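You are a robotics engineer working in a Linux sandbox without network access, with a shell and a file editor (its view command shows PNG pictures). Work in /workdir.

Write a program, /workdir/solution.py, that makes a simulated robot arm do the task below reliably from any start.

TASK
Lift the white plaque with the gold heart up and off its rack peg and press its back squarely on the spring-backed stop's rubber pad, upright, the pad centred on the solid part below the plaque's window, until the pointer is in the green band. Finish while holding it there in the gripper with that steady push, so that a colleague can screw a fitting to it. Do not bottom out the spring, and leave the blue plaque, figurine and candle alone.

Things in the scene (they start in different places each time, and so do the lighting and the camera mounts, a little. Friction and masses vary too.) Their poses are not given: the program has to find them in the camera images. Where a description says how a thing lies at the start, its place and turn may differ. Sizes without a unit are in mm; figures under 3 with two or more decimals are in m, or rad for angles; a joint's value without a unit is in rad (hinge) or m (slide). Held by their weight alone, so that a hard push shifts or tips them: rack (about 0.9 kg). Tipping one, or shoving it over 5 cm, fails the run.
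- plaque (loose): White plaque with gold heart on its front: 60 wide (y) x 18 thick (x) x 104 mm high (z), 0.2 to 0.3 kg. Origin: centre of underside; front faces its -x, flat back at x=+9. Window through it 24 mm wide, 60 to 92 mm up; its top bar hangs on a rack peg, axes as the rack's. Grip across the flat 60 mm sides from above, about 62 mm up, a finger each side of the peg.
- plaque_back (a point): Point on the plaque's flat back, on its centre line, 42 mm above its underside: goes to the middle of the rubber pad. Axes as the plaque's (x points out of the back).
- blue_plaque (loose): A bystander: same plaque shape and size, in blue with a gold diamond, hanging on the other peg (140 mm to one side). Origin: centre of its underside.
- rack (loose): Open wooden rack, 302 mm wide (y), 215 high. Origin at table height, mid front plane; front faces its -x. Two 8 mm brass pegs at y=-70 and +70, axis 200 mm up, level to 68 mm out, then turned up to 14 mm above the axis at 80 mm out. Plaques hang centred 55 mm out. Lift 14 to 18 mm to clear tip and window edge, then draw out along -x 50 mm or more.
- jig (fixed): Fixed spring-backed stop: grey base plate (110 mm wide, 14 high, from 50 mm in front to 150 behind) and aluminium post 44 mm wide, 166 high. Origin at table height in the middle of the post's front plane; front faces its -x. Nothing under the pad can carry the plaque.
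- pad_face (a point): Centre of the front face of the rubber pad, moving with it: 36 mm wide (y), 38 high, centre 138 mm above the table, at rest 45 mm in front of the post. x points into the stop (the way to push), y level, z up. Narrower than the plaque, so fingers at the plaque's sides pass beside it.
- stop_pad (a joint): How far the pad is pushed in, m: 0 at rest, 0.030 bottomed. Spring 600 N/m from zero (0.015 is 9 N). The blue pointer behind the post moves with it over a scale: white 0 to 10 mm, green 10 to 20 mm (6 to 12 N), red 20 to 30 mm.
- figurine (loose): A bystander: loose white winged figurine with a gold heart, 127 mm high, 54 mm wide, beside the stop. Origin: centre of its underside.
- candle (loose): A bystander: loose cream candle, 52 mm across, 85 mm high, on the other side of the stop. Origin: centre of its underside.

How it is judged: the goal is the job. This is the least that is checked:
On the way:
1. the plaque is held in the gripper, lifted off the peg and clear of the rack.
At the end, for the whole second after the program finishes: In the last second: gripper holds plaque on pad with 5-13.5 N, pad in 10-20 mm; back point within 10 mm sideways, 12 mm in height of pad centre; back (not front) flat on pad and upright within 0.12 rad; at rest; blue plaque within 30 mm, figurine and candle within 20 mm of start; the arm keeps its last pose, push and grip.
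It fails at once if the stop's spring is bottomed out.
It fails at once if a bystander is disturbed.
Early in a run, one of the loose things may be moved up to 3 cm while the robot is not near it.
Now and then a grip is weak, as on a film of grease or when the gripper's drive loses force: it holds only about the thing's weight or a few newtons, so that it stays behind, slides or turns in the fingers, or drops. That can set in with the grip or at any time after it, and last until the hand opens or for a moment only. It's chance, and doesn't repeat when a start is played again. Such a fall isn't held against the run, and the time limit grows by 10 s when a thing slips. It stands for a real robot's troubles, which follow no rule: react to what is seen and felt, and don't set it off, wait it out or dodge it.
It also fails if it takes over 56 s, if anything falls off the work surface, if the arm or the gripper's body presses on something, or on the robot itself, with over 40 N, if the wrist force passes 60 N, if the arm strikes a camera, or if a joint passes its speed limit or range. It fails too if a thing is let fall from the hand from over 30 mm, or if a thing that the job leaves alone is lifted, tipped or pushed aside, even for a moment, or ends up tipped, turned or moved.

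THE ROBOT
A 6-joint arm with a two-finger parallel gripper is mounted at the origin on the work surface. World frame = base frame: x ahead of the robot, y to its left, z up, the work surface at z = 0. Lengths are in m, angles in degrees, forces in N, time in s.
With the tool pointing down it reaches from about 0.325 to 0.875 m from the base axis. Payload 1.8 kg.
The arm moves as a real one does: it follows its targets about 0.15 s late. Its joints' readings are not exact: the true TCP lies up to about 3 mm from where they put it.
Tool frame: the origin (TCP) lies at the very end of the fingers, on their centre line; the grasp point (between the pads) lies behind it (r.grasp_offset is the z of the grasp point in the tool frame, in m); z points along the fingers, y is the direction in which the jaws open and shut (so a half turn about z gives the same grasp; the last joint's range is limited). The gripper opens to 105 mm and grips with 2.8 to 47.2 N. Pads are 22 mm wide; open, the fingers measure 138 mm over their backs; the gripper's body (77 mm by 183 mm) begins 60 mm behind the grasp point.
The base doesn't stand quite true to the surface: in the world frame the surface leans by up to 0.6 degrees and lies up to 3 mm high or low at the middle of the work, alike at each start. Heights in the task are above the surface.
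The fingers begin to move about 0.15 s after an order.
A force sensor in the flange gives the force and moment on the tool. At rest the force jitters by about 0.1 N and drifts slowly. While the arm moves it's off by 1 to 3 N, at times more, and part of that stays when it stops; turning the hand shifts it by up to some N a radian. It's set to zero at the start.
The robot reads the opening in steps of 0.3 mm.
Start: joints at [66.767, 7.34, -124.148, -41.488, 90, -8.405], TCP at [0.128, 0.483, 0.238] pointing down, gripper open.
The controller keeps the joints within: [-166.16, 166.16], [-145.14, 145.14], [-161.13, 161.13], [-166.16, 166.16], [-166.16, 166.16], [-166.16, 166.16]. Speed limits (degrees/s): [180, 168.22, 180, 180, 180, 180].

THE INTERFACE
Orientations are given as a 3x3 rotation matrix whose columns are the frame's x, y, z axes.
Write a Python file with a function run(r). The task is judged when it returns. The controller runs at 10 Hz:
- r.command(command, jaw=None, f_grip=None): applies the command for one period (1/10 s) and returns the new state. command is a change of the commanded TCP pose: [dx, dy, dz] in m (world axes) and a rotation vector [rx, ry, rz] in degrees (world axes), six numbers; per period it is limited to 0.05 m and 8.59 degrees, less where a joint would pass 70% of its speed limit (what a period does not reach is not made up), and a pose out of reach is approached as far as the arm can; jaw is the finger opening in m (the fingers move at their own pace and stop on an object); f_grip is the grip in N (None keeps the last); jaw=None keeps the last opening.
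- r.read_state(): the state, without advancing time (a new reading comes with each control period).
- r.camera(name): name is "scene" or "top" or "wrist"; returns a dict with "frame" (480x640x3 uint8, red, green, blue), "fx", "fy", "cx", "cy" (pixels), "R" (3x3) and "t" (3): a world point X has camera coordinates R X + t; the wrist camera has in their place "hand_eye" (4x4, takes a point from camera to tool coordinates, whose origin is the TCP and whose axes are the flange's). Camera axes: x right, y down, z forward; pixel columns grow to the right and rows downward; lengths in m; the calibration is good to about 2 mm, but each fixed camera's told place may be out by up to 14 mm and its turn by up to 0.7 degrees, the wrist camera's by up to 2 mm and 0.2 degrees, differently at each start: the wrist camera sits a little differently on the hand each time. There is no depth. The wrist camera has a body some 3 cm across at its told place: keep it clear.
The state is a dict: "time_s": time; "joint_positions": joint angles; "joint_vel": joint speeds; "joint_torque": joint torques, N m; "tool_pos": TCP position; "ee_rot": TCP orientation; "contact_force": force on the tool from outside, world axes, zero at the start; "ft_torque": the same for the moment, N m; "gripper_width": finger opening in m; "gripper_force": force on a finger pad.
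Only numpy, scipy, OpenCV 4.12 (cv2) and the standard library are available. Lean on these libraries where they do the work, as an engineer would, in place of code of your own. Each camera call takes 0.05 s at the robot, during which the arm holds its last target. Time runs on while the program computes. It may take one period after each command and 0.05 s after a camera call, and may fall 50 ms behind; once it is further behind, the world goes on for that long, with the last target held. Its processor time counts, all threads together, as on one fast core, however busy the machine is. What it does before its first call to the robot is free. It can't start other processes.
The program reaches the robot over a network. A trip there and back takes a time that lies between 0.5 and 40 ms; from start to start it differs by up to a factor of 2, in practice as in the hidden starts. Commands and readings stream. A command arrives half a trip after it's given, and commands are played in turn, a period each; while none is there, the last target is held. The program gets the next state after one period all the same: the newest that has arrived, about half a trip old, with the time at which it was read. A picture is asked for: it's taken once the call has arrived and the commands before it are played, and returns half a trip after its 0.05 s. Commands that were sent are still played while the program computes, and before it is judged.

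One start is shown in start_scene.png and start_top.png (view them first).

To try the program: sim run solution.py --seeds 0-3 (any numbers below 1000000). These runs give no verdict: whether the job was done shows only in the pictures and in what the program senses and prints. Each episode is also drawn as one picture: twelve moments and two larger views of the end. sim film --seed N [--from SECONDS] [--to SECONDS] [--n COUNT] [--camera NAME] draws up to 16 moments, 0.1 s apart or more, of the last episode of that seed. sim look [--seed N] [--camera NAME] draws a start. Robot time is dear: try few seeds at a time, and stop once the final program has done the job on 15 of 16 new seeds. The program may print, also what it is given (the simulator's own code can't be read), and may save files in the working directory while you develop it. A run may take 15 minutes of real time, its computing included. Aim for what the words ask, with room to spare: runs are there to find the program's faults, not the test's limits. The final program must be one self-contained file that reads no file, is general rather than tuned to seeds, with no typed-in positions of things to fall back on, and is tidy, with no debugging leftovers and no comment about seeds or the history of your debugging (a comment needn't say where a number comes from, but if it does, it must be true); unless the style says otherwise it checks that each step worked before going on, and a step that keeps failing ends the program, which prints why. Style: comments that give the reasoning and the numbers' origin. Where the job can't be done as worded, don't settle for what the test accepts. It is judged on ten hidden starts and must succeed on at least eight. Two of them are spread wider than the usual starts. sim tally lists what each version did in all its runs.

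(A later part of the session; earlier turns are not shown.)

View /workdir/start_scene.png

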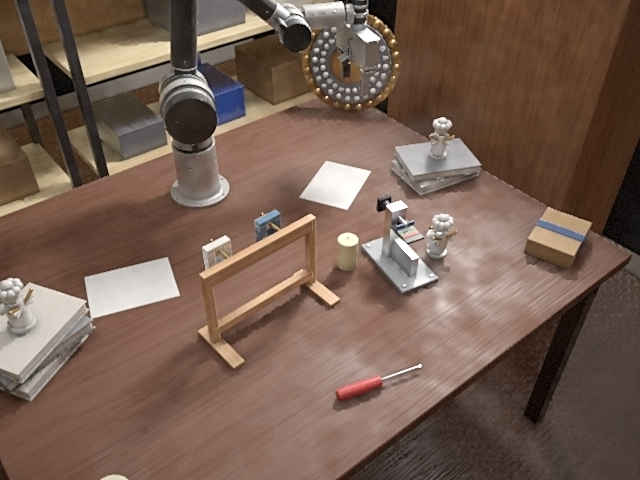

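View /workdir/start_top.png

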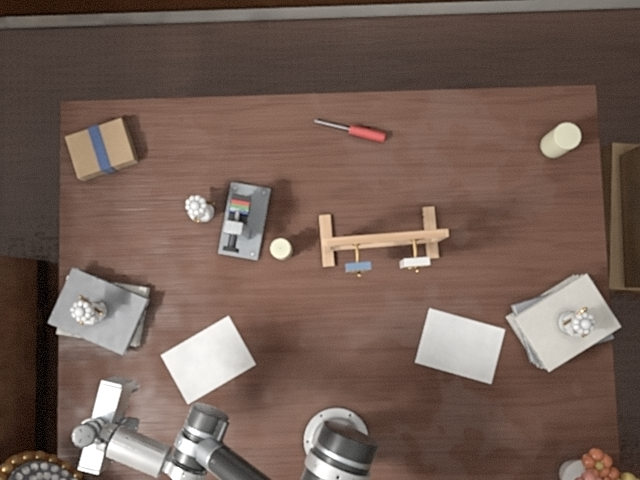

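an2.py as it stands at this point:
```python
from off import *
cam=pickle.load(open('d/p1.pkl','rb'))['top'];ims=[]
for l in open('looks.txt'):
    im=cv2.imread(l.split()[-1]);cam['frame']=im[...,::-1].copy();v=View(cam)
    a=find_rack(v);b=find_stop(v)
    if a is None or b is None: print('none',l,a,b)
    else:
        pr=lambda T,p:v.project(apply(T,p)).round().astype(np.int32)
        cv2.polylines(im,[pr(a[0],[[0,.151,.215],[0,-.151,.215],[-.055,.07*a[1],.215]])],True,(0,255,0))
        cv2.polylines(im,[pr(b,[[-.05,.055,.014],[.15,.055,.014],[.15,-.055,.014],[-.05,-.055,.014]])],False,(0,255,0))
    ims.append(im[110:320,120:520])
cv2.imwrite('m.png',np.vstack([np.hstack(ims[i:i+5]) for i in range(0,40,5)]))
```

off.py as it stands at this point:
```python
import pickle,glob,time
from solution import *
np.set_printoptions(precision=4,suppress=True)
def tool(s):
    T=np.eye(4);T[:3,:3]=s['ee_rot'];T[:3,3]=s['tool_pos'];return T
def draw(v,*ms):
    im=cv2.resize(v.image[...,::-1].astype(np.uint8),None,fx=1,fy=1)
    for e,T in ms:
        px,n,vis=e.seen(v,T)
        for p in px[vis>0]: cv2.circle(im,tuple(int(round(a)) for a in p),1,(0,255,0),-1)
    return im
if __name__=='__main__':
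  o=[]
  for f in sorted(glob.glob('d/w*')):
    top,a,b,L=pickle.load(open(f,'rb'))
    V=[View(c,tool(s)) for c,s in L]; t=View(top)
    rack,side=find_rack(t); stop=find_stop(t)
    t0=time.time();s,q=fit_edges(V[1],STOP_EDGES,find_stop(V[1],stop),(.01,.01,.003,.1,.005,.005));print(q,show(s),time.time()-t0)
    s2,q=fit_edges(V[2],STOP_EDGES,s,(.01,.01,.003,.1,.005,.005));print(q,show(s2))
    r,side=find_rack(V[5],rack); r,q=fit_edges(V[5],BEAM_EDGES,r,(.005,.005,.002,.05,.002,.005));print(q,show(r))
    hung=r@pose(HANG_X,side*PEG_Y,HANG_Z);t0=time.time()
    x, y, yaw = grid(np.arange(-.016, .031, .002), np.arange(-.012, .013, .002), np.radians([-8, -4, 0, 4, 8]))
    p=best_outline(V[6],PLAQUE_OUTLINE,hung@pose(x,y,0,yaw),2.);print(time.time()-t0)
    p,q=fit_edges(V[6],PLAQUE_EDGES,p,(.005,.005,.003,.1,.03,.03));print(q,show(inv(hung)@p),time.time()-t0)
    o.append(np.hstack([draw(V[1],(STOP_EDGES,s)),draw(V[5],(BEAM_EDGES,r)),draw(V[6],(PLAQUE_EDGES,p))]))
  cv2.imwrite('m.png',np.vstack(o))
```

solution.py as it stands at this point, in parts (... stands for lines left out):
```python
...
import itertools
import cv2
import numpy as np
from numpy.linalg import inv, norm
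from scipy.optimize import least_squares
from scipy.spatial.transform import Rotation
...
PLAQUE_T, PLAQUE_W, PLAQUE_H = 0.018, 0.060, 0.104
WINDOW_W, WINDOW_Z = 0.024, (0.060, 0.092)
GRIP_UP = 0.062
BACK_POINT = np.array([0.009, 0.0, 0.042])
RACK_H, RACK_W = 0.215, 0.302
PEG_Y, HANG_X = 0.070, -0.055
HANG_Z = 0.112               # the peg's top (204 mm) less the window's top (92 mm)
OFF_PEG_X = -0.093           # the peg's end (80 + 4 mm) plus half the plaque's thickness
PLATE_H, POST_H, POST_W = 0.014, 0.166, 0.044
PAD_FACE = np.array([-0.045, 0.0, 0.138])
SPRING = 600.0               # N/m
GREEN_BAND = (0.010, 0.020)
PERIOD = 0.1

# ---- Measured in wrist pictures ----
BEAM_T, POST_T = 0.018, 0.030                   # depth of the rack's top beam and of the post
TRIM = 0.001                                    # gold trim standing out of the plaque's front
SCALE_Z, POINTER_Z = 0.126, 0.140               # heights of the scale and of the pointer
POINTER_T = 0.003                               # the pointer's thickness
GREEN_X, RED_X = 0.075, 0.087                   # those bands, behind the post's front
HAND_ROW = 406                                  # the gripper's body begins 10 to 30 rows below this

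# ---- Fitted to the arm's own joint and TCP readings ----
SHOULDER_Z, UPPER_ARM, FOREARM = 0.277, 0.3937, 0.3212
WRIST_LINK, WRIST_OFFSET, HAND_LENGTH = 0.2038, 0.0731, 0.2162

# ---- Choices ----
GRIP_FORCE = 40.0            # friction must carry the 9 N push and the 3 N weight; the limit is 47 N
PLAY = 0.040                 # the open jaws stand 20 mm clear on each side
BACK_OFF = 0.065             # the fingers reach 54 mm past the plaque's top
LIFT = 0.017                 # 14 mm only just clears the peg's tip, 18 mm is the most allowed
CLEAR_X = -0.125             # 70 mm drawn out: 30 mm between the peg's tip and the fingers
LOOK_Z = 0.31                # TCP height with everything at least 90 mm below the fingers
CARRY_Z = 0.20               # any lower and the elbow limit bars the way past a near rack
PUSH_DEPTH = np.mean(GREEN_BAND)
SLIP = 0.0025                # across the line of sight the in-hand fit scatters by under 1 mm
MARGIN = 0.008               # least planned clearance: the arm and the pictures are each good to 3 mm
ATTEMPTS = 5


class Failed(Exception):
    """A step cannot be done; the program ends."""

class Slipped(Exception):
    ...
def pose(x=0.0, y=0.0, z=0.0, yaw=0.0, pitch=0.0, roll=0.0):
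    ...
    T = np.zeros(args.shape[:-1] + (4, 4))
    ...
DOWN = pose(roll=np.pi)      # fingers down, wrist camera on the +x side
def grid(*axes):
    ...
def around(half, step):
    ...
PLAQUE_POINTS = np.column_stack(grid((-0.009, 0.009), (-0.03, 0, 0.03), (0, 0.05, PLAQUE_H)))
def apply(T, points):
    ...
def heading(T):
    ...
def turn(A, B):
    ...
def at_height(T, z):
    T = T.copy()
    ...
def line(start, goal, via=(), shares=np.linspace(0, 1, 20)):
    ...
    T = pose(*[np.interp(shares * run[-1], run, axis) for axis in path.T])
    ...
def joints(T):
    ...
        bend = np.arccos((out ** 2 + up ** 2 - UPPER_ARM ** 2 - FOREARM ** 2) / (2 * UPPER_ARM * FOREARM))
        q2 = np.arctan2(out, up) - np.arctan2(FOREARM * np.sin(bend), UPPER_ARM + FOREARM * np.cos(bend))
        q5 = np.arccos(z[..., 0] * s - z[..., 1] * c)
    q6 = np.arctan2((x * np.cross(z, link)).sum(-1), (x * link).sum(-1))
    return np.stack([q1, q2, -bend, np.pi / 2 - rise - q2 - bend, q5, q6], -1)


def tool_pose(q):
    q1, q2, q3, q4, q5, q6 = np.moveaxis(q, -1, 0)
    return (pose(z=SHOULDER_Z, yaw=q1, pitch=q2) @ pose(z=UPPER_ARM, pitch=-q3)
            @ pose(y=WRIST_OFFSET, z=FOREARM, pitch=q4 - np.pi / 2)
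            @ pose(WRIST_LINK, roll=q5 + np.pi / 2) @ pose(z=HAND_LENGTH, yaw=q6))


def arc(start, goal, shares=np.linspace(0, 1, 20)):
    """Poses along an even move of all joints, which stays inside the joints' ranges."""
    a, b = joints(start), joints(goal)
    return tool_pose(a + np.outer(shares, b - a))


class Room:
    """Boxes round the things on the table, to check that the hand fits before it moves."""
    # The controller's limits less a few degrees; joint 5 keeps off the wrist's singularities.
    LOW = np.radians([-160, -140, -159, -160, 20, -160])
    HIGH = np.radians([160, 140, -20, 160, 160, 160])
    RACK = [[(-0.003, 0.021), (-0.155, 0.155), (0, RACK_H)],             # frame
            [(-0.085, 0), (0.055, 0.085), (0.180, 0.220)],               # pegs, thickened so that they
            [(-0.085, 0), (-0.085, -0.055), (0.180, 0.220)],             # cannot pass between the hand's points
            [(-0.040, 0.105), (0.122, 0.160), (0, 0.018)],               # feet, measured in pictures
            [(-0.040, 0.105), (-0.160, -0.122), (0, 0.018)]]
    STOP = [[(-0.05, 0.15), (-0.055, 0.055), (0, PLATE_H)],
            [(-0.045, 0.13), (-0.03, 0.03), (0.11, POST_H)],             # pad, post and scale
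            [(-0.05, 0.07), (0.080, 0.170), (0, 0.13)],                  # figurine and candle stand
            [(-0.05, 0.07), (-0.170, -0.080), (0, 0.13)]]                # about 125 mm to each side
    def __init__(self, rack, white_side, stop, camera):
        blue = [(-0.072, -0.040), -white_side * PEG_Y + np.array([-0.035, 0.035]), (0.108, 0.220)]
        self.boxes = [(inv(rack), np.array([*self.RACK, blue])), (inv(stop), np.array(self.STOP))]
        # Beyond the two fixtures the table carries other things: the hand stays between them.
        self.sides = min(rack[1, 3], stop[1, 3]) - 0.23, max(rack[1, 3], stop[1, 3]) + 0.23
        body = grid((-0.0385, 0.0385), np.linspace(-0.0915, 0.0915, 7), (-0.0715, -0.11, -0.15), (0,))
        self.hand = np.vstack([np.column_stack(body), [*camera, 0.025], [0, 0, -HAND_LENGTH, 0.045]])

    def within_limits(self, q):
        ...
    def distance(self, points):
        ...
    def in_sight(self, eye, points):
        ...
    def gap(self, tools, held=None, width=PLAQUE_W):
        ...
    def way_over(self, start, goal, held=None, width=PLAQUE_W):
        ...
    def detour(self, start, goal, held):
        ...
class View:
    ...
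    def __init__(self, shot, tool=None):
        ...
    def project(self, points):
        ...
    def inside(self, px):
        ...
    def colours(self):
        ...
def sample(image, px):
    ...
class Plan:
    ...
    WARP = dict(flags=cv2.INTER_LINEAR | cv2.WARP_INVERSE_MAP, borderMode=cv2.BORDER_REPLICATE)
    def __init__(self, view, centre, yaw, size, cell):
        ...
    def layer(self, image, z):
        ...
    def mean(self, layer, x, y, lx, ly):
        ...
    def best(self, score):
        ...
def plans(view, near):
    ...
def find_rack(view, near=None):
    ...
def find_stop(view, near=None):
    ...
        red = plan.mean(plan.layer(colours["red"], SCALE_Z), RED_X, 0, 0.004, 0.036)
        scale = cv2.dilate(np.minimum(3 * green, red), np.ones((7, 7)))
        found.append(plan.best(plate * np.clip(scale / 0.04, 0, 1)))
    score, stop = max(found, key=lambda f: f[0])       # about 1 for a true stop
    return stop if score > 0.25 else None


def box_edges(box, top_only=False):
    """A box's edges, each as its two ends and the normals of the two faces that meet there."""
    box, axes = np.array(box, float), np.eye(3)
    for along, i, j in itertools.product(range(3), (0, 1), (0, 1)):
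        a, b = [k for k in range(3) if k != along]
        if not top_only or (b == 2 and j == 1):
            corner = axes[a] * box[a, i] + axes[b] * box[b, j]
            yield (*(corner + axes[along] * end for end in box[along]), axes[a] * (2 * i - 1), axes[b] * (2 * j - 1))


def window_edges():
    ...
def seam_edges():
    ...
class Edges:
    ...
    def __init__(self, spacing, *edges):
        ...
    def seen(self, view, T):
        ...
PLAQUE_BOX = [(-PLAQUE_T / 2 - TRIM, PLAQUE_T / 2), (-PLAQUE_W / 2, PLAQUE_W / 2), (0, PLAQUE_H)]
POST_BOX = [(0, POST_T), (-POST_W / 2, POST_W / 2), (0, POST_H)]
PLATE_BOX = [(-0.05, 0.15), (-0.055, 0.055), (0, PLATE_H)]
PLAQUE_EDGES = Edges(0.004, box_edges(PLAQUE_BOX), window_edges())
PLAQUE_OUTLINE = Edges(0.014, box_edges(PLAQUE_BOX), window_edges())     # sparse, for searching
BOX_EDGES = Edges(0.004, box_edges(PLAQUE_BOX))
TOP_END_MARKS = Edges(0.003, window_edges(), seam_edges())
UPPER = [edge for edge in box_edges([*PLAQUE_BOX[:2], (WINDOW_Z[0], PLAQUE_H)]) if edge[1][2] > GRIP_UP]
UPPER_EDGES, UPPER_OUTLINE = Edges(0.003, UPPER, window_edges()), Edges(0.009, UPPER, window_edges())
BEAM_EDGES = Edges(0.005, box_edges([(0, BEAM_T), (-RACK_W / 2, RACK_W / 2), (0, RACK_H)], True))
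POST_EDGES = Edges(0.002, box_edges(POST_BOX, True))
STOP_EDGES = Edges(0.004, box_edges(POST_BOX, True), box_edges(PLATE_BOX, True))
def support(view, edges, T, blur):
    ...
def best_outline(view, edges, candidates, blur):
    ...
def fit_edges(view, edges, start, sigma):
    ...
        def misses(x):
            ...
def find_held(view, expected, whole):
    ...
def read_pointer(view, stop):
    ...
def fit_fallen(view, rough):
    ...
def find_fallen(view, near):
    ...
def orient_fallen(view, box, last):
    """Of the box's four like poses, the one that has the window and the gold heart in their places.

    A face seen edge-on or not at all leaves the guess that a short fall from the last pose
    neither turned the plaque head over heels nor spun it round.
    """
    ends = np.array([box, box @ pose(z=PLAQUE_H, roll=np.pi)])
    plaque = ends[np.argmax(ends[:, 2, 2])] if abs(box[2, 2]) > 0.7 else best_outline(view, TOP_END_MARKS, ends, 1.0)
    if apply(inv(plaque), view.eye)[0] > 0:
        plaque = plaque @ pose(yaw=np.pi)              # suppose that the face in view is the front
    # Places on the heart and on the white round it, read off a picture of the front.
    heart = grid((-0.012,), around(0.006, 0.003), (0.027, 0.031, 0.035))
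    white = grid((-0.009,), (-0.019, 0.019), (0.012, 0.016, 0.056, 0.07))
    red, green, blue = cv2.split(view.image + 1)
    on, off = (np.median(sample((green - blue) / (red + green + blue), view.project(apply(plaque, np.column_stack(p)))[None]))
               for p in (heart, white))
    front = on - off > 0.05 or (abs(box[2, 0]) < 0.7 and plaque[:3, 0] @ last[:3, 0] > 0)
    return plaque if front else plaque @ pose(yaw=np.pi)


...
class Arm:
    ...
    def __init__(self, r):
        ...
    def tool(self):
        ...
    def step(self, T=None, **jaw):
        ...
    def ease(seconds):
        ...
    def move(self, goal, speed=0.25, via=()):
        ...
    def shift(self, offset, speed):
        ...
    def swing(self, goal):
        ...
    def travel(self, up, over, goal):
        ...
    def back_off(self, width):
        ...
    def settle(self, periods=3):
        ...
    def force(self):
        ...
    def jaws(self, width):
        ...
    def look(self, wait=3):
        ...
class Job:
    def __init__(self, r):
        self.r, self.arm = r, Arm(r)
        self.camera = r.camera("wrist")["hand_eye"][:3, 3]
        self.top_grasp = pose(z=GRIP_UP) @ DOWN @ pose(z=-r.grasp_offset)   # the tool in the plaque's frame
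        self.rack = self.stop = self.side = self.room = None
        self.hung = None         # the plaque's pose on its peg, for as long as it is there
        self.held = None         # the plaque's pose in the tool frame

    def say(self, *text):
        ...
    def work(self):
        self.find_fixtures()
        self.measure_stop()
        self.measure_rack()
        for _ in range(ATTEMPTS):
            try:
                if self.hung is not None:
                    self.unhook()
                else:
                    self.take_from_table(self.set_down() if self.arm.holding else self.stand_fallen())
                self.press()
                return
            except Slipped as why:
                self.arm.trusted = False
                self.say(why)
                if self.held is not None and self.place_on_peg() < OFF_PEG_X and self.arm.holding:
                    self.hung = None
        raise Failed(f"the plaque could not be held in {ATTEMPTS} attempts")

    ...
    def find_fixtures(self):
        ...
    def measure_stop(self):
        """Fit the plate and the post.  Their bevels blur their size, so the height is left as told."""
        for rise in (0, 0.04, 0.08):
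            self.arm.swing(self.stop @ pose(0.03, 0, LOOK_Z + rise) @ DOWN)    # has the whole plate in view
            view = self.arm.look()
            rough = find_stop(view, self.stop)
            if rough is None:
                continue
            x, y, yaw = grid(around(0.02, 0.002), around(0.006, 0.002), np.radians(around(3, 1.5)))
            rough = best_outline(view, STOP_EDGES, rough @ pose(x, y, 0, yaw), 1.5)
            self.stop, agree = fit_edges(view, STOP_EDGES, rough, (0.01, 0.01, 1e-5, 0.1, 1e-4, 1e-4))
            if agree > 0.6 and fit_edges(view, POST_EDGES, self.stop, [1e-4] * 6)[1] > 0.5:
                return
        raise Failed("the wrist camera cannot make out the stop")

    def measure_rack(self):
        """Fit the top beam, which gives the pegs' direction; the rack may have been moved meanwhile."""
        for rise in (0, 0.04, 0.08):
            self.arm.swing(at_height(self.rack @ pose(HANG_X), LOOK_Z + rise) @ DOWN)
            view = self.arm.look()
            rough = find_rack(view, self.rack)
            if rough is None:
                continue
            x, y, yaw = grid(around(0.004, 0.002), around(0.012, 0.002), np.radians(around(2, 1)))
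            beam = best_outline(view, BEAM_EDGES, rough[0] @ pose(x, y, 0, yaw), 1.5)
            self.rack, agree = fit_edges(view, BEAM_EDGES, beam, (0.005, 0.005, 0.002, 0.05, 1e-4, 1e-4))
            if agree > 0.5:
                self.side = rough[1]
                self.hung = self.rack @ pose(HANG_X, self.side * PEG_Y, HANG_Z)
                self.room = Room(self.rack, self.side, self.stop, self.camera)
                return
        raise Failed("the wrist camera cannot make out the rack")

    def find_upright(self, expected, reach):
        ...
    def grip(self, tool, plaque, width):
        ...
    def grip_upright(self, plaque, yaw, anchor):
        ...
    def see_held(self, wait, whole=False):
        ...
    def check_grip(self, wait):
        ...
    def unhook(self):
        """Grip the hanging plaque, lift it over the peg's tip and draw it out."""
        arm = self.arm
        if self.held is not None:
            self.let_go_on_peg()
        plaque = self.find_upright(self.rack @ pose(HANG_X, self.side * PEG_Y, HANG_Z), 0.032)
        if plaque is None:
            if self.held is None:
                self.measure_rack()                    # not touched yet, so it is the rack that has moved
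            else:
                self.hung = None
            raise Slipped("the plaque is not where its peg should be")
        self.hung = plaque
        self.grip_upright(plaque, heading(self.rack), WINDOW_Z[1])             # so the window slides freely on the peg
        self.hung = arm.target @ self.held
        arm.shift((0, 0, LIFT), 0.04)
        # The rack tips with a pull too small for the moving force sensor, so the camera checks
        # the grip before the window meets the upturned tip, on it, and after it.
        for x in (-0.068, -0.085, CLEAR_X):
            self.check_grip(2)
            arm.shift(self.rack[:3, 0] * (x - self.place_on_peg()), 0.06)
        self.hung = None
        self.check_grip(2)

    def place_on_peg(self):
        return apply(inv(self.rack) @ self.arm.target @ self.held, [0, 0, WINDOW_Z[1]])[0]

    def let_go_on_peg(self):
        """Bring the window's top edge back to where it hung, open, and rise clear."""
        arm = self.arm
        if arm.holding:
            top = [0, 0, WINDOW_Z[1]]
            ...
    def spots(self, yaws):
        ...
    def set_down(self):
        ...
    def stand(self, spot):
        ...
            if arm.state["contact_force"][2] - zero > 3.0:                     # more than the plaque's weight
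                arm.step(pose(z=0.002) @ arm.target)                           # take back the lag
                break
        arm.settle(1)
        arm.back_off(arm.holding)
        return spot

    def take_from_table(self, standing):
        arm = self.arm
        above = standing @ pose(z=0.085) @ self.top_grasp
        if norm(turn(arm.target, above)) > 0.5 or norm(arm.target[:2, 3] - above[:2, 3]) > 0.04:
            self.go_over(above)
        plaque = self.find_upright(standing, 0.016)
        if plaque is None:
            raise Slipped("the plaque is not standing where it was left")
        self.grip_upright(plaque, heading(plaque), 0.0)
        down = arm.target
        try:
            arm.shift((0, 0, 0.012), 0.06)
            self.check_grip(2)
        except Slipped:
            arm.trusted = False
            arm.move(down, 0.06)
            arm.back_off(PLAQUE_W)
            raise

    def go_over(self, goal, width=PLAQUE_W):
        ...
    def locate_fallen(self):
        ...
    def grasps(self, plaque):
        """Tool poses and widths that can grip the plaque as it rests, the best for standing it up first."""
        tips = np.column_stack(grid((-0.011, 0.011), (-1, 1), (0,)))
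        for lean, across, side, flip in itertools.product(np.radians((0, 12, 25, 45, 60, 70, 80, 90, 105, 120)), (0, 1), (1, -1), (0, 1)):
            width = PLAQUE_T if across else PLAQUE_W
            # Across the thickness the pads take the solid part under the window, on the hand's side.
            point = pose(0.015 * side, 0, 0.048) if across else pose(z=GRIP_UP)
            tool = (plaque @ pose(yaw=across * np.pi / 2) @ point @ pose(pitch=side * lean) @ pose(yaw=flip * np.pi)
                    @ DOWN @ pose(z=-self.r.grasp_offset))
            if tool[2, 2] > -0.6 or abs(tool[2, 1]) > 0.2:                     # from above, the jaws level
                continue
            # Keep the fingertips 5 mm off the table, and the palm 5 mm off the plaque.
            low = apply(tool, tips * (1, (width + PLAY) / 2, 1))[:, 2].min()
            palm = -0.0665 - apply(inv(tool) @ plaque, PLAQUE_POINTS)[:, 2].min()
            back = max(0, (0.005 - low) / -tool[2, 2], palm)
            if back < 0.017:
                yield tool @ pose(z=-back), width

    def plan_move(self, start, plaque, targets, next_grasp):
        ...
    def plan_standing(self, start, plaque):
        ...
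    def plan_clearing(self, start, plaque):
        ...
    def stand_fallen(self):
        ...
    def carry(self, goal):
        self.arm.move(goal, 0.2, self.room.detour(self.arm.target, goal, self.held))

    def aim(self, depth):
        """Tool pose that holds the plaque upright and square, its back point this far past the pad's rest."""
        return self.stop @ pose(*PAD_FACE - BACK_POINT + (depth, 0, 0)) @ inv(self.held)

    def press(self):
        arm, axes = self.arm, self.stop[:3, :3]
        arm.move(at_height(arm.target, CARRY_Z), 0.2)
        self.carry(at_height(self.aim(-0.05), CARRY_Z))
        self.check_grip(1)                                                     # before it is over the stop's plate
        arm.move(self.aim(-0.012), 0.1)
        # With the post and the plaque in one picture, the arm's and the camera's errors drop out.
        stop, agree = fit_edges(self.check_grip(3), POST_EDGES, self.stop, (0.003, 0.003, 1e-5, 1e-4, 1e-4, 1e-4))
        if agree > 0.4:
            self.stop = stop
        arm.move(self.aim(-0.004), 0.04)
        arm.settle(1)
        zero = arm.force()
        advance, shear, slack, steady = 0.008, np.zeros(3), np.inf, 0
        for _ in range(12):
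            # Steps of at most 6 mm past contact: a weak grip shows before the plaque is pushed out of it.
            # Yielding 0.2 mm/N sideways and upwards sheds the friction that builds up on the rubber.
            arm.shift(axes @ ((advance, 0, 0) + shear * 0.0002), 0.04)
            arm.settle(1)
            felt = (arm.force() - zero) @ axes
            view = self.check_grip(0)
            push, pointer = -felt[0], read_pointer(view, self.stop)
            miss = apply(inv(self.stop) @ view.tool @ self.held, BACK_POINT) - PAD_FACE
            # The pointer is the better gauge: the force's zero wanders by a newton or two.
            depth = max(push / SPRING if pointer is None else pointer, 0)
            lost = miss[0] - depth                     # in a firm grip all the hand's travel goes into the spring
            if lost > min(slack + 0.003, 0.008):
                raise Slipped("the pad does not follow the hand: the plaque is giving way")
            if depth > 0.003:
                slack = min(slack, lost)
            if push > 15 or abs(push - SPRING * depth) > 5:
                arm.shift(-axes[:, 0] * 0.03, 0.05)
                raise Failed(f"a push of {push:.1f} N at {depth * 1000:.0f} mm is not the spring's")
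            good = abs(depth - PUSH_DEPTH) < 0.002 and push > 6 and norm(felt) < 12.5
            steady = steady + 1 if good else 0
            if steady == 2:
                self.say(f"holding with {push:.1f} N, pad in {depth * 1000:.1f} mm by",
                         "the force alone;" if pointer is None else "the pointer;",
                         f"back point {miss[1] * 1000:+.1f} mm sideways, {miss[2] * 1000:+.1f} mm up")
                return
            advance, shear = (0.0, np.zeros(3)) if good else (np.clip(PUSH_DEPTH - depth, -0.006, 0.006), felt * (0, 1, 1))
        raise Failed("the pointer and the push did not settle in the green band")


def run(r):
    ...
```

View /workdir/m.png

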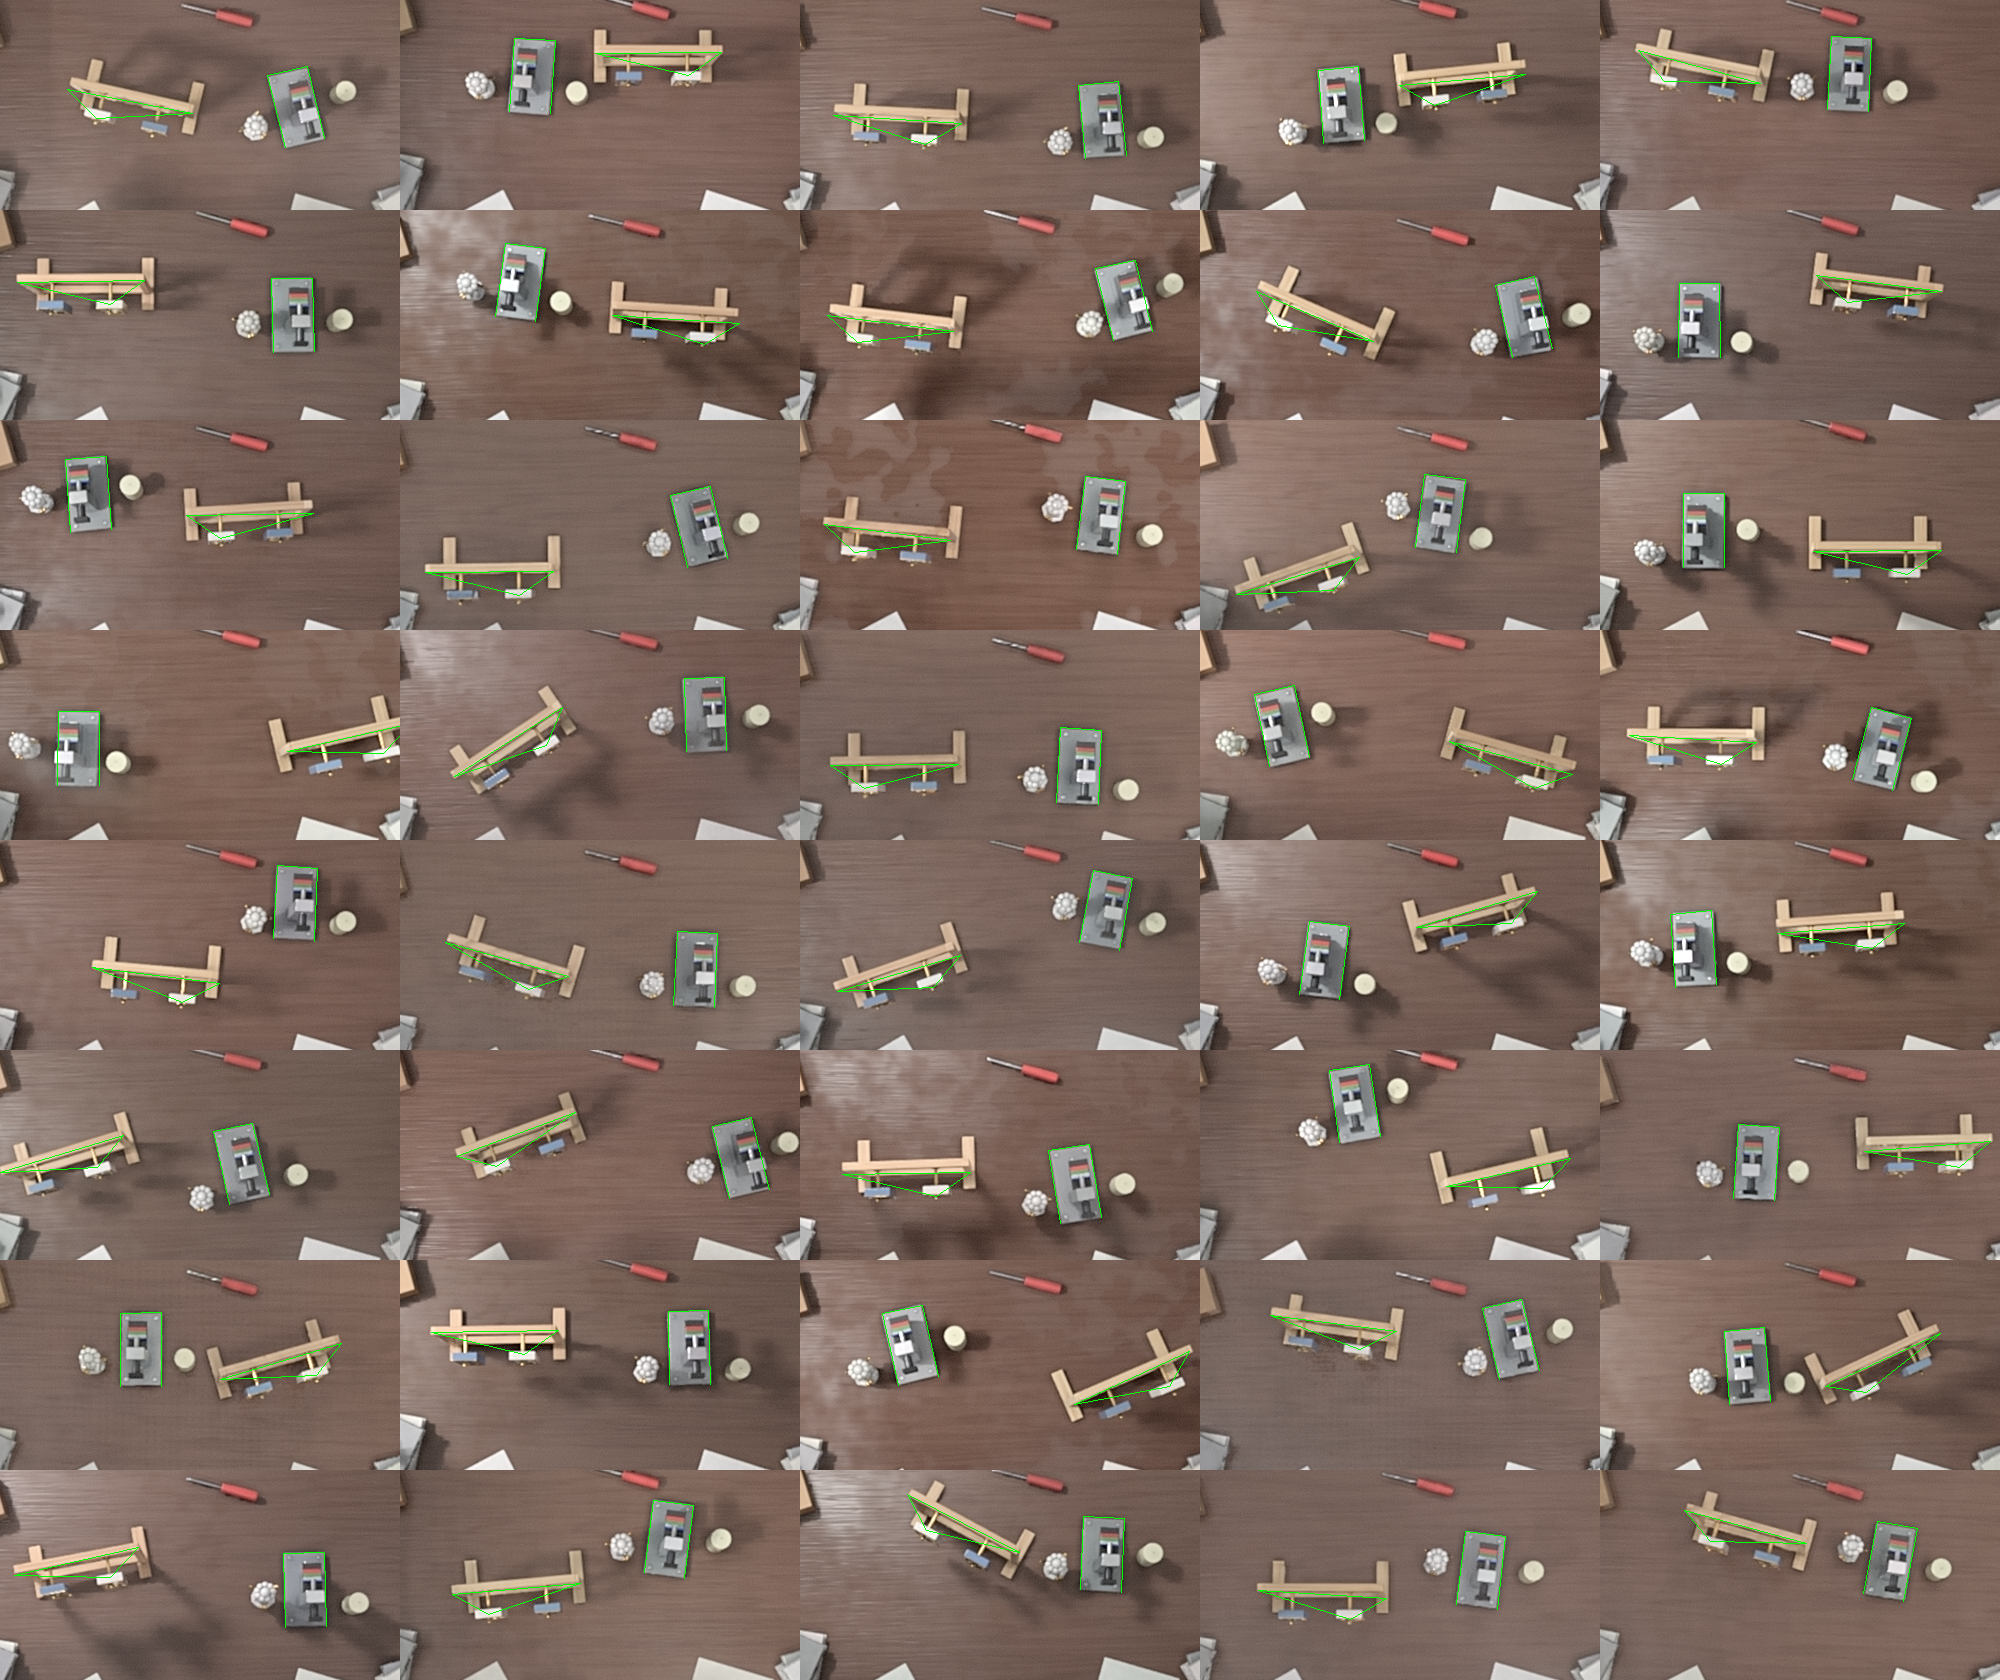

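```bash
cd /workdir; python3 - <<'E'
s=open('solution.py').read()
def rep(a,b):
    global s
    assert s.count(a)==1,a
    s=s.replace(a,b)
def between(a,b,new):
    global s
    i=s.index(a);j=s.index(b,i);s=s[:i]+new+s[j:]
between("            [(-0.045, 0.13), (-0.03, 0.03)","        # Beyond the two",'''            [(-0.045, 0.13), (-0.03, 0.03), (0.11, POST_H)]]             # pad, post and scale

    def __init__(self, rack, white_side, stop, bystanders, camera):
        blue = [(-0.072, -0.040), -white_side * PEG_Y + np.array([-0.035, 0.035]), (0.108, 0.220)]
        # Either bystander may be the figurine: 127 mm high, 27 mm in radius, and found to about 15 mm.
        beside = [[(x - 0.042, x + 0.042), (y - 0.042, y + 0.042), (0, 0.13)] for x, y in bystanders]
        self.boxes = [(inv(rack), np.array([*self.RACK, blue])), (inv(stop), np.array(self.STOP + beside))]
''')
rep("def box_edges(",'''def find_bystanders(view, stop):
    """Places, in the stop's frame, of the figurine and the candle: the whitest spot on either side of it."""
    places = []
    for side in (1, -1):
        plan = Plan(view, apply(stop, (0, side * 0.14, 0)), heading(stop), 0.28, 0.004)
        white = plan.layer(view.image.min(-1), 0.08)   # about half way up
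        spot = plan.mean(white, 0, 0, 0.036, 0.036) - plan.mean(white, 0, 0, 0.1, 0.1)
        spot[:21] = spot[-21:] = spot[:, :10] = spot[:, -10:] = 0      # keeps the search off the stop's own plate
        places.append((inv(stop) @ plan.best(spot)[1])[:2, 3])
    return places


def box_edges(''')
rep("Room(self.rack, self.side, self.stop, self.camera)","Room(self.rack, self.side, self.stop, self.bystanders, self.camera)")
rep("self.rack = self.stop = self.side = self.room = None","self.rack = self.side = self.stop = self.bystanders = self.room = None")
rep("[1e-4] * 6)[1] > 0.5:\n","[1e-4] * 6)[1] > 0.5:\n                self.bystanders = find_bystanders(view, self.stop)\n")
rep("# any lower and the elbow limit bars the way past a near rack","# the plaque passes 20 mm above the figurine, and the elbow folds less near the base")
rep("GREEN_X, RED_X = 0.075, 0.087  ","GREEN_X, RED_X = 0.074, 0.085  ")
rep("each good to 3 mm","each good to about 3 mm")
rep("# The rack tips with a pull too small for the moving force sensor, so the camera checks","# A few newtons could tip the rack, too little for the moving force sensor.  So the camera checks")
rep('''        for lean, across, side, flip in itertools.product(np.radians((0, 12, 25, 45, 60, 70, 80, 90, 105, 120)), (0, 1), (1, -1), (0, 1)):
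''','''        leans = np.radians((0, 12, 25, 45, 60, 70, 80, 90, 105, 120))          # of the hand from the plaque's top
        for lean, across, side, flip in itertools.product(leans, (0, 1), (1, -1), (0, 1)):
''')
rep('''                if self.held is not None and self.place_on_peg() < OFF_PEG_X and self.arm.holding:
                    self.hung = None
''','''                if self.arm.holding and self.place_on_peg() < OFF_PEG_X:
                    self.hung = None                   # once past the tip, a sagging plaque would not go back on
''')
rep('''    def place_on_peg(self):
''','''    def place_on_peg(self):
        """The x of the held plaque's window in the rack's frame."""
''')
rep('''    def press(self):
''','''    def press(self):
        """Carry the plaque to the pad and push until the pointer stays in the middle of the green band."""
''')
rep('''    def take_from_table(self, standing):
''','''    def take_from_table(self, standing):
        """Grip the standing plaque and try the grip with a small lift, from which it can be put back."""
''')
rep('''def tool_pose(q):
''','''def tool_pose(q):
    """The inverse of joints()."""
''')
rep("        # Places on the heart","        # Places on the heart") if False else None
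open('solution.py','w').write(s)
E
cp m.png m_old.png; python3 an2.py; python3 -c "
import cv2;a=cv2.imread('m.png');b=cv2.imread('m_old.png');print((a!=b).any(-1).sum())"
cat > an3.py <<'E'
from off import *
ims=[]
for f in sorted(glob.glob('d/r2[23]*.pkl'))[-24:]:
    log,shots=pickle.load(open(f,'rb'))
    W=[s for s in shots if s[0]=='wrist' and s[2]['time_s']>1]
    if len(W)<3: continue
    v=View(W[0][1],tool(W[0][2]));stop=find_stop(v,at_height(v.tool@DOWN@pose(-.03),0))
    im=v.image[...,::-1].astype(np.uint8).copy()
    for x,y in find_bystanders(v,stop):
        cv2.polylines(im,[v.project(apply(stop,[[x+a*.042,y+b*.042,.08] for a,b in((1,1),(1,-1),(-1,-1),(-1,1))])).astype(np.int32)],True,(0,255,0))
    ims.append(im[60:330,100:560])
ims=ims[:20];cv2.imwrite('m.png',np.vstack([np.hstack(ims[i:i+4]) for i in range(0,len(ims)//4*4,4)]))
E
python3 an3.py; sed -n '/^def find_fallen/,/def check_grip/p' solution.py | tail -n +18; python3 -m pyflakes solution.py 2>&1 | head
```

View /workdir/m.png

```text
0
            sides += [plan.mean(gy, 0, k * ly / 2, lx - 0.006, 0) for k in (1, -1)]
            score, place = plan.best(np.prod(np.add(sides, 0.1), axis=0) ** 0.25 * plan.mean(layer, 0, 0, lx, ly))
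            hits.append((score, place @ rest))
    fits = []
    for hits in found:
        tried = []
        for _, rough in sorted(hits, key=lambda hit: -hit[0]):
            if len(tried) < 3 and all(norm(rough[:3, 3] - other) > 0.03 for other in tried):
                tried.append(rough[:3, 3])
                fits.append(fit_fallen(view, rough))
    fits = np.array([T for T, agree in fits if agree > 0.7])
    return fits[np.argmax(support(view, BOX_EDGES, fits, 1.0))] if len(fits) else None


def orient_fallen(view, box, last):
    """Of the box's four like poses, the one that has the window and the gold heart in their places.

    A face seen edge-on or not at all leaves the guess that a short fall from the last pose
    neither turned the plaque head over heels nor spun it round.
    """
    ends = np.array([box, box @ pose(z=PLAQUE_H, roll=np.pi)])
    plaque = ends[np.argmax(ends[:, 2, 2])] if abs(box[2, 2]) > 0.7 else best_outline(view, TOP_END_MARKS, ends, 1.0)
    if apply(inv(plaque), view.eye)[0] > 0:
        plaque = plaque @ pose(yaw=np.pi)              # suppose that the face in view is the front
    # Places on the heart and on the white round it, read off a picture of the front.
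    heart = grid((-0.012,), around(0.006, 0.003), (0.027, 0.031, 0.035))
    white = grid((-0.009,), (-0.019, 0.019), (0.012, 0.016, 0.056, 0.07))
    red, green, blue = cv2.split(view.image + 1)
    on, off = (np.median(sample((green - blue) / (red + green + blue), view.project(apply(plaque, np.column_stack(p)))[None]))
               for p in (heart, white))
    front = on - off > 0.05 or (abs(box[2, 0]) < 0.7 and plaque[:3, 0] @ last[:3, 0] > 0)
    return plaque if front else plaque @ pose(yaw=np.pi)


# --------------------------------------------------------------------- arm

class Arm:
    """Smooth moves on top of the incremental command interface."""

    def __init__(self, r):
        self.r = r
        self.state = r.read_state()
        self.target = self.tool
        self.holding = None      # the width of what is between the shut fingers
        self.trusted = False     # ... and that grip has given no trouble yet

    @property
    def tool(self):
        T = np.eye(4)
        T[:3, :3], T[:3, 3] = self.state["ee_rot"], self.state["tool_pos"]
        return T

    def step(self, T=None, **jaw):
        """Command a pose (or the last one) for one period, feeling for a lost plaque or a failing drive."""
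        T = self.target if T is None else T
        self.state = self.r.command(np.r_[T[:3, 3] - self.target[:3, 3], np.degrees(turn(self.target, T))], **jaw)
        self.target = T
        if self.holding and self.state["gripper_width"] < self.holding - 0.008:
            self.holding = None
            raise Slipped("the plaque is not between the fingers")
        if self.holding and self.trusted and self.state["gripper_force"] < 0.75 * GRIP_FORCE:
            raise Slipped("the gripper has lost its force")

    @staticmethod
    def ease(seconds):
        """Shares of the way, one a period, that start and end gently."""
        steps = int(seconds / PERIOD) + 3
        return 0.5 - 0.5 * np.cos(np.pi * np.arange(1, steps + 1) / steps)

    def move(self, goal, speed=0.25, via=()):
        """Straight legs at a mean speed, turning no faster than 0.8 rad/s (the peak stays in the period's limit)."""
        length = norm(np.diff([self.target[:3, 3], *via, goal[:3, 3]], axis=0), axis=1).sum()
        for T in line(self.target, goal, via, self.ease(max(length / speed, norm(turn(self.target, goal)) / 0.8))):
            self.step(T)

    def shift(self, offset, speed):
        self.move(pose(*offset) @ self.target, speed)

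    def swing(self, goal):
        """An even move of all joints, for long ways above the things on the table."""
        if not np.isfinite(joints(goal)).all():
            raise Failed("a place is out of the arm's reach")
        path = arc(self.target, goal)
        length = norm(np.diff(path[:, :3, 3], axis=0), axis=1).sum()
        angle = max(sum(norm(turn(a, b)) for a, b in zip(path, path[1:])), abs(joints(goal) - joints(self.target)).max())
        for T in arc(self.target, goal, self.ease(max(length / 0.32, angle / 0.95))):
            self.step(T)

    def travel(self, up, over, goal):
        for go, T in ((self.move, up), (self.swing, over), (self.move, goal)):
            if not np.allclose(T, self.target, atol=1e-4):
                go(T)

    def back_off(self, width):
        """Open round a width and draw the fingers straight back."""
        self.jaws(width + PLAY)
        self.shift(-BACK_OFF * self.target[:3, 2], 0.2)

    def settle(self, periods=3):
        """Wait out the arm's 0.15 s lag."""
        for _ in range(periods):
            self.step()

    def force(self):
        """Mean force over two periods.  Its zero shifts as the hand turns, so only differences are used."""
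        readings = []
        for _ in range(2):
            self.step()
            readings.append(self.state["contact_force"])
        return np.mean(readings, axis=0)

    def jaws(self, width):
        """Order an opening and wait until the fingers have started and stopped."""
        self.holding, self.trusted = None, False
        self.step(jaw=width, f_grip=GRIP_FORCE)
        self.settle(2)
        for _ in range(20):
            before = self.state["gripper_width"]
            self.step()
            if abs(self.state["gripper_width"] - before) < 0.0005:
                break

    def look(self, wait=3):
        """A wrist picture, taken at rest."""
        self.settle(wait)
        shot = self.r.camera("wrist")
        self.state = self.r.read_state()
        # Joint friction leaves up to 3 mm.  More means a cut-short command, which is never made up.
        if norm(self.tool[:3, 3] - self.target[:3, 3]) > 0.010:
            self.target = self.tool
        return View(shot, self.tool)


# --------------------------------------------------------------------- job

class Job:
    def __init__(self, r):
        self.r, self.arm = r, Arm(r)
        self.camera = r.camera("wrist")["hand_eye"][:3, 3]
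        self.top_grasp = pose(z=GRIP_UP) @ DOWN @ pose(z=-r.grasp_offset)   # the tool in the plaque's frame
        self.rack = self.side = self.stop = self.bystanders = self.room = None
        self.hung = None         # the plaque's pose on its peg, for as long as it is there
        self.held = None         # the plaque's pose in the tool frame

    def say(self, *text):
        print(f"{self.arm.state['time_s']:4.1f} s:", *text)

    def work(self):
        self.find_fixtures()
        self.measure_stop()
        self.measure_rack()
        for _ in range(ATTEMPTS):
            try:
                if self.hung is not None:
                    self.unhook()
                else:
                    self.take_from_table(self.set_down() if self.arm.holding else self.stand_fallen())
                self.press()
                return
            except Slipped as why:
                self.arm.trusted = False
                self.say(why)
                if self.arm.holding and self.place_on_peg() < OFF_PEG_X:
                    self.hung = None                   # once past the tip, a sagging plaque would not go back on
        raise Failed(f"the plaque could not be held in {ATTEMPTS} attempts")

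    # ---- finding things

    def find_fixtures(self):
        for _ in range(3):
            top = View(self.r.camera("top"))
            rack, self.stop = find_rack(top), find_stop(top)
            if rack is not None and self.stop is not None:
                self.rack, self.side = rack
                self.arm.move(at_height(self.arm.target, LOOK_Z))
                return
        raise Failed("the top camera does not show both the rack and the stop")

    def measure_stop(self):
        """Fit the plate and the post.  Their bevels blur their size, so the height is left as told."""
        for rise in (0, 0.04, 0.08):
            self.arm.swing(self.stop @ pose(0.03, 0, LOOK_Z + rise) @ DOWN)    # has the whole plate in view
            view = self.arm.look()
            rough = find_stop(view, self.stop)
            if rough is None:
                continue
            x, y, yaw = grid(around(0.02, 0.002), around(0.006, 0.002), np.radians(around(3, 1.5)))
            rough = best_outline(view, STOP_EDGES, rough @ pose(x, y, 0, yaw), 1.5)
            self.stop, agree = fit_edges(view, STOP_EDGES, rough, (0.01, 0.01, 1e-5, 0.1, 1e-4, 1e-4))
            if agree > 0.6 and fit_edges(view, POST_EDGES, self.stop, [1e-4] * 6)[1] > 0.5:
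                self.bystanders = find_bystanders(view, self.stop)
                return
        raise Failed("the wrist camera cannot make out the stop")

    def measure_rack(self):
        """Fit the top beam, which gives the pegs' direction; the rack may have been moved meanwhile."""
        for rise in (0, 0.04, 0.08):
            self.arm.swing(at_height(self.rack @ pose(HANG_X), LOOK_Z + rise) @ DOWN)
            view = self.arm.look()
            rough = find_rack(view, self.rack)
            if rough is None:
                continue
            x, y, yaw = grid(around(0.004, 0.002), around(0.012, 0.002), np.radians(around(2, 1)))
            beam = best_outline(view, BEAM_EDGES, rough[0] @ pose(x, y, 0, yaw), 1.5)
            self.rack, agree = fit_edges(view, BEAM_EDGES, beam, (0.005, 0.005, 0.002, 0.05, 1e-4, 1e-4))
            if agree > 0.5:
                self.side = rough[1]
                self.hung = self.rack @ pose(HANG_X, self.side * PEG_Y, HANG_Z)
                self.room = Room(self.rack, self.side, self.stop, self.bystanders, self.camera)
                return
        raise Failed("the wrist camera cannot make out the rack")

    def find_upright(self, expected, reach):
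        """From above, measure the upright plaque within reach (along its x) of a pose; None if it is not there."""
        self.arm.move(expected @ pose(z=0.085) @ self.top_grasp)               # fingers 35 mm over its top
        x, y, yaw = grid(around(reach, 0.002), around(0.012, 0.002), np.radians(around(8, 4)))
        for _ in range(3):
            view = self.arm.look()
            rough = best_outline(view, PLAQUE_OUTLINE, expected @ pose(x, y, 0, yaw), 2.0)
            plaque, agree = fit_edges(view, PLAQUE_EDGES, rough, (0.005, 0.005, 0.003, 0.1, 0.03, 0.03))
            if agree > 0.65:
                return plaque
        return None

    # ---- gripping

    def grip(self, tool, plaque, width):
        """Move the open hand to a pose round the plaque and shut it."""
        arm = self.arm
        self.held = inv(tool) @ plaque
        arm.move(tool, 0.11)
        arm.settle(1)
        arm.jaws(width - 0.016)                        # well inside, so that a loss shows as a closing
        if abs(arm.state["gripper_width"] - width) > 0.006:
            arm.back_off(width)
            raise Slipped("the fingers did not shut flat on the plaque")
        arm.holding = width

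    def grip_upright(self, plaque, yaw, anchor):
        """Grip from above.  The jaws square the plaque about the height (anchor) at which it is borne."""
        square = pose(*apply(plaque, [0, 0, anchor]), yaw)
        lean = pose(pitch=-np.arcsin(plaque[2, 0]))
        plaque = square @ lean @ pose(z=-anchor)
        self.grip(pose(*apply(plaque, [0, 0, GRIP_UP]), yaw) @ pose(z=-GRIP_UP) @ self.top_grasp, plaque, PLAQUE_W)
        _, held, shift = self.see_held(1)
        if shift > 0.006:
            self.arm.back_off(PLAQUE_W)
            raise Slipped("the grip is off its place")
        self.held, self.arm.trusted = held, True

    def see_held(self, wait, whole=False):
        """A picture, the plaque's pose in the tool frame, and how far its top has moved (inf if unseen)."""
        view = self.arm.look(wait)
        plaque, agree = find_held(view, view.tool @ self.held, whole)
        held, top = inv(view.tool) @ plaque, [0, 0, PLAQUE_H]
        if agree < 0.4:
            return view, self.held, np.inf
        # Along the line of sight the fit is some four times less sure, so that part counts less.
        shift, sight = apply(held, top) - apply(self.held, top), apply(self.held, top) - self.camera
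        return view, held, norm(shift - 0.75 * sight * (shift @ sight) / (sight @ sight))

    def check_grip(self, wait):
```

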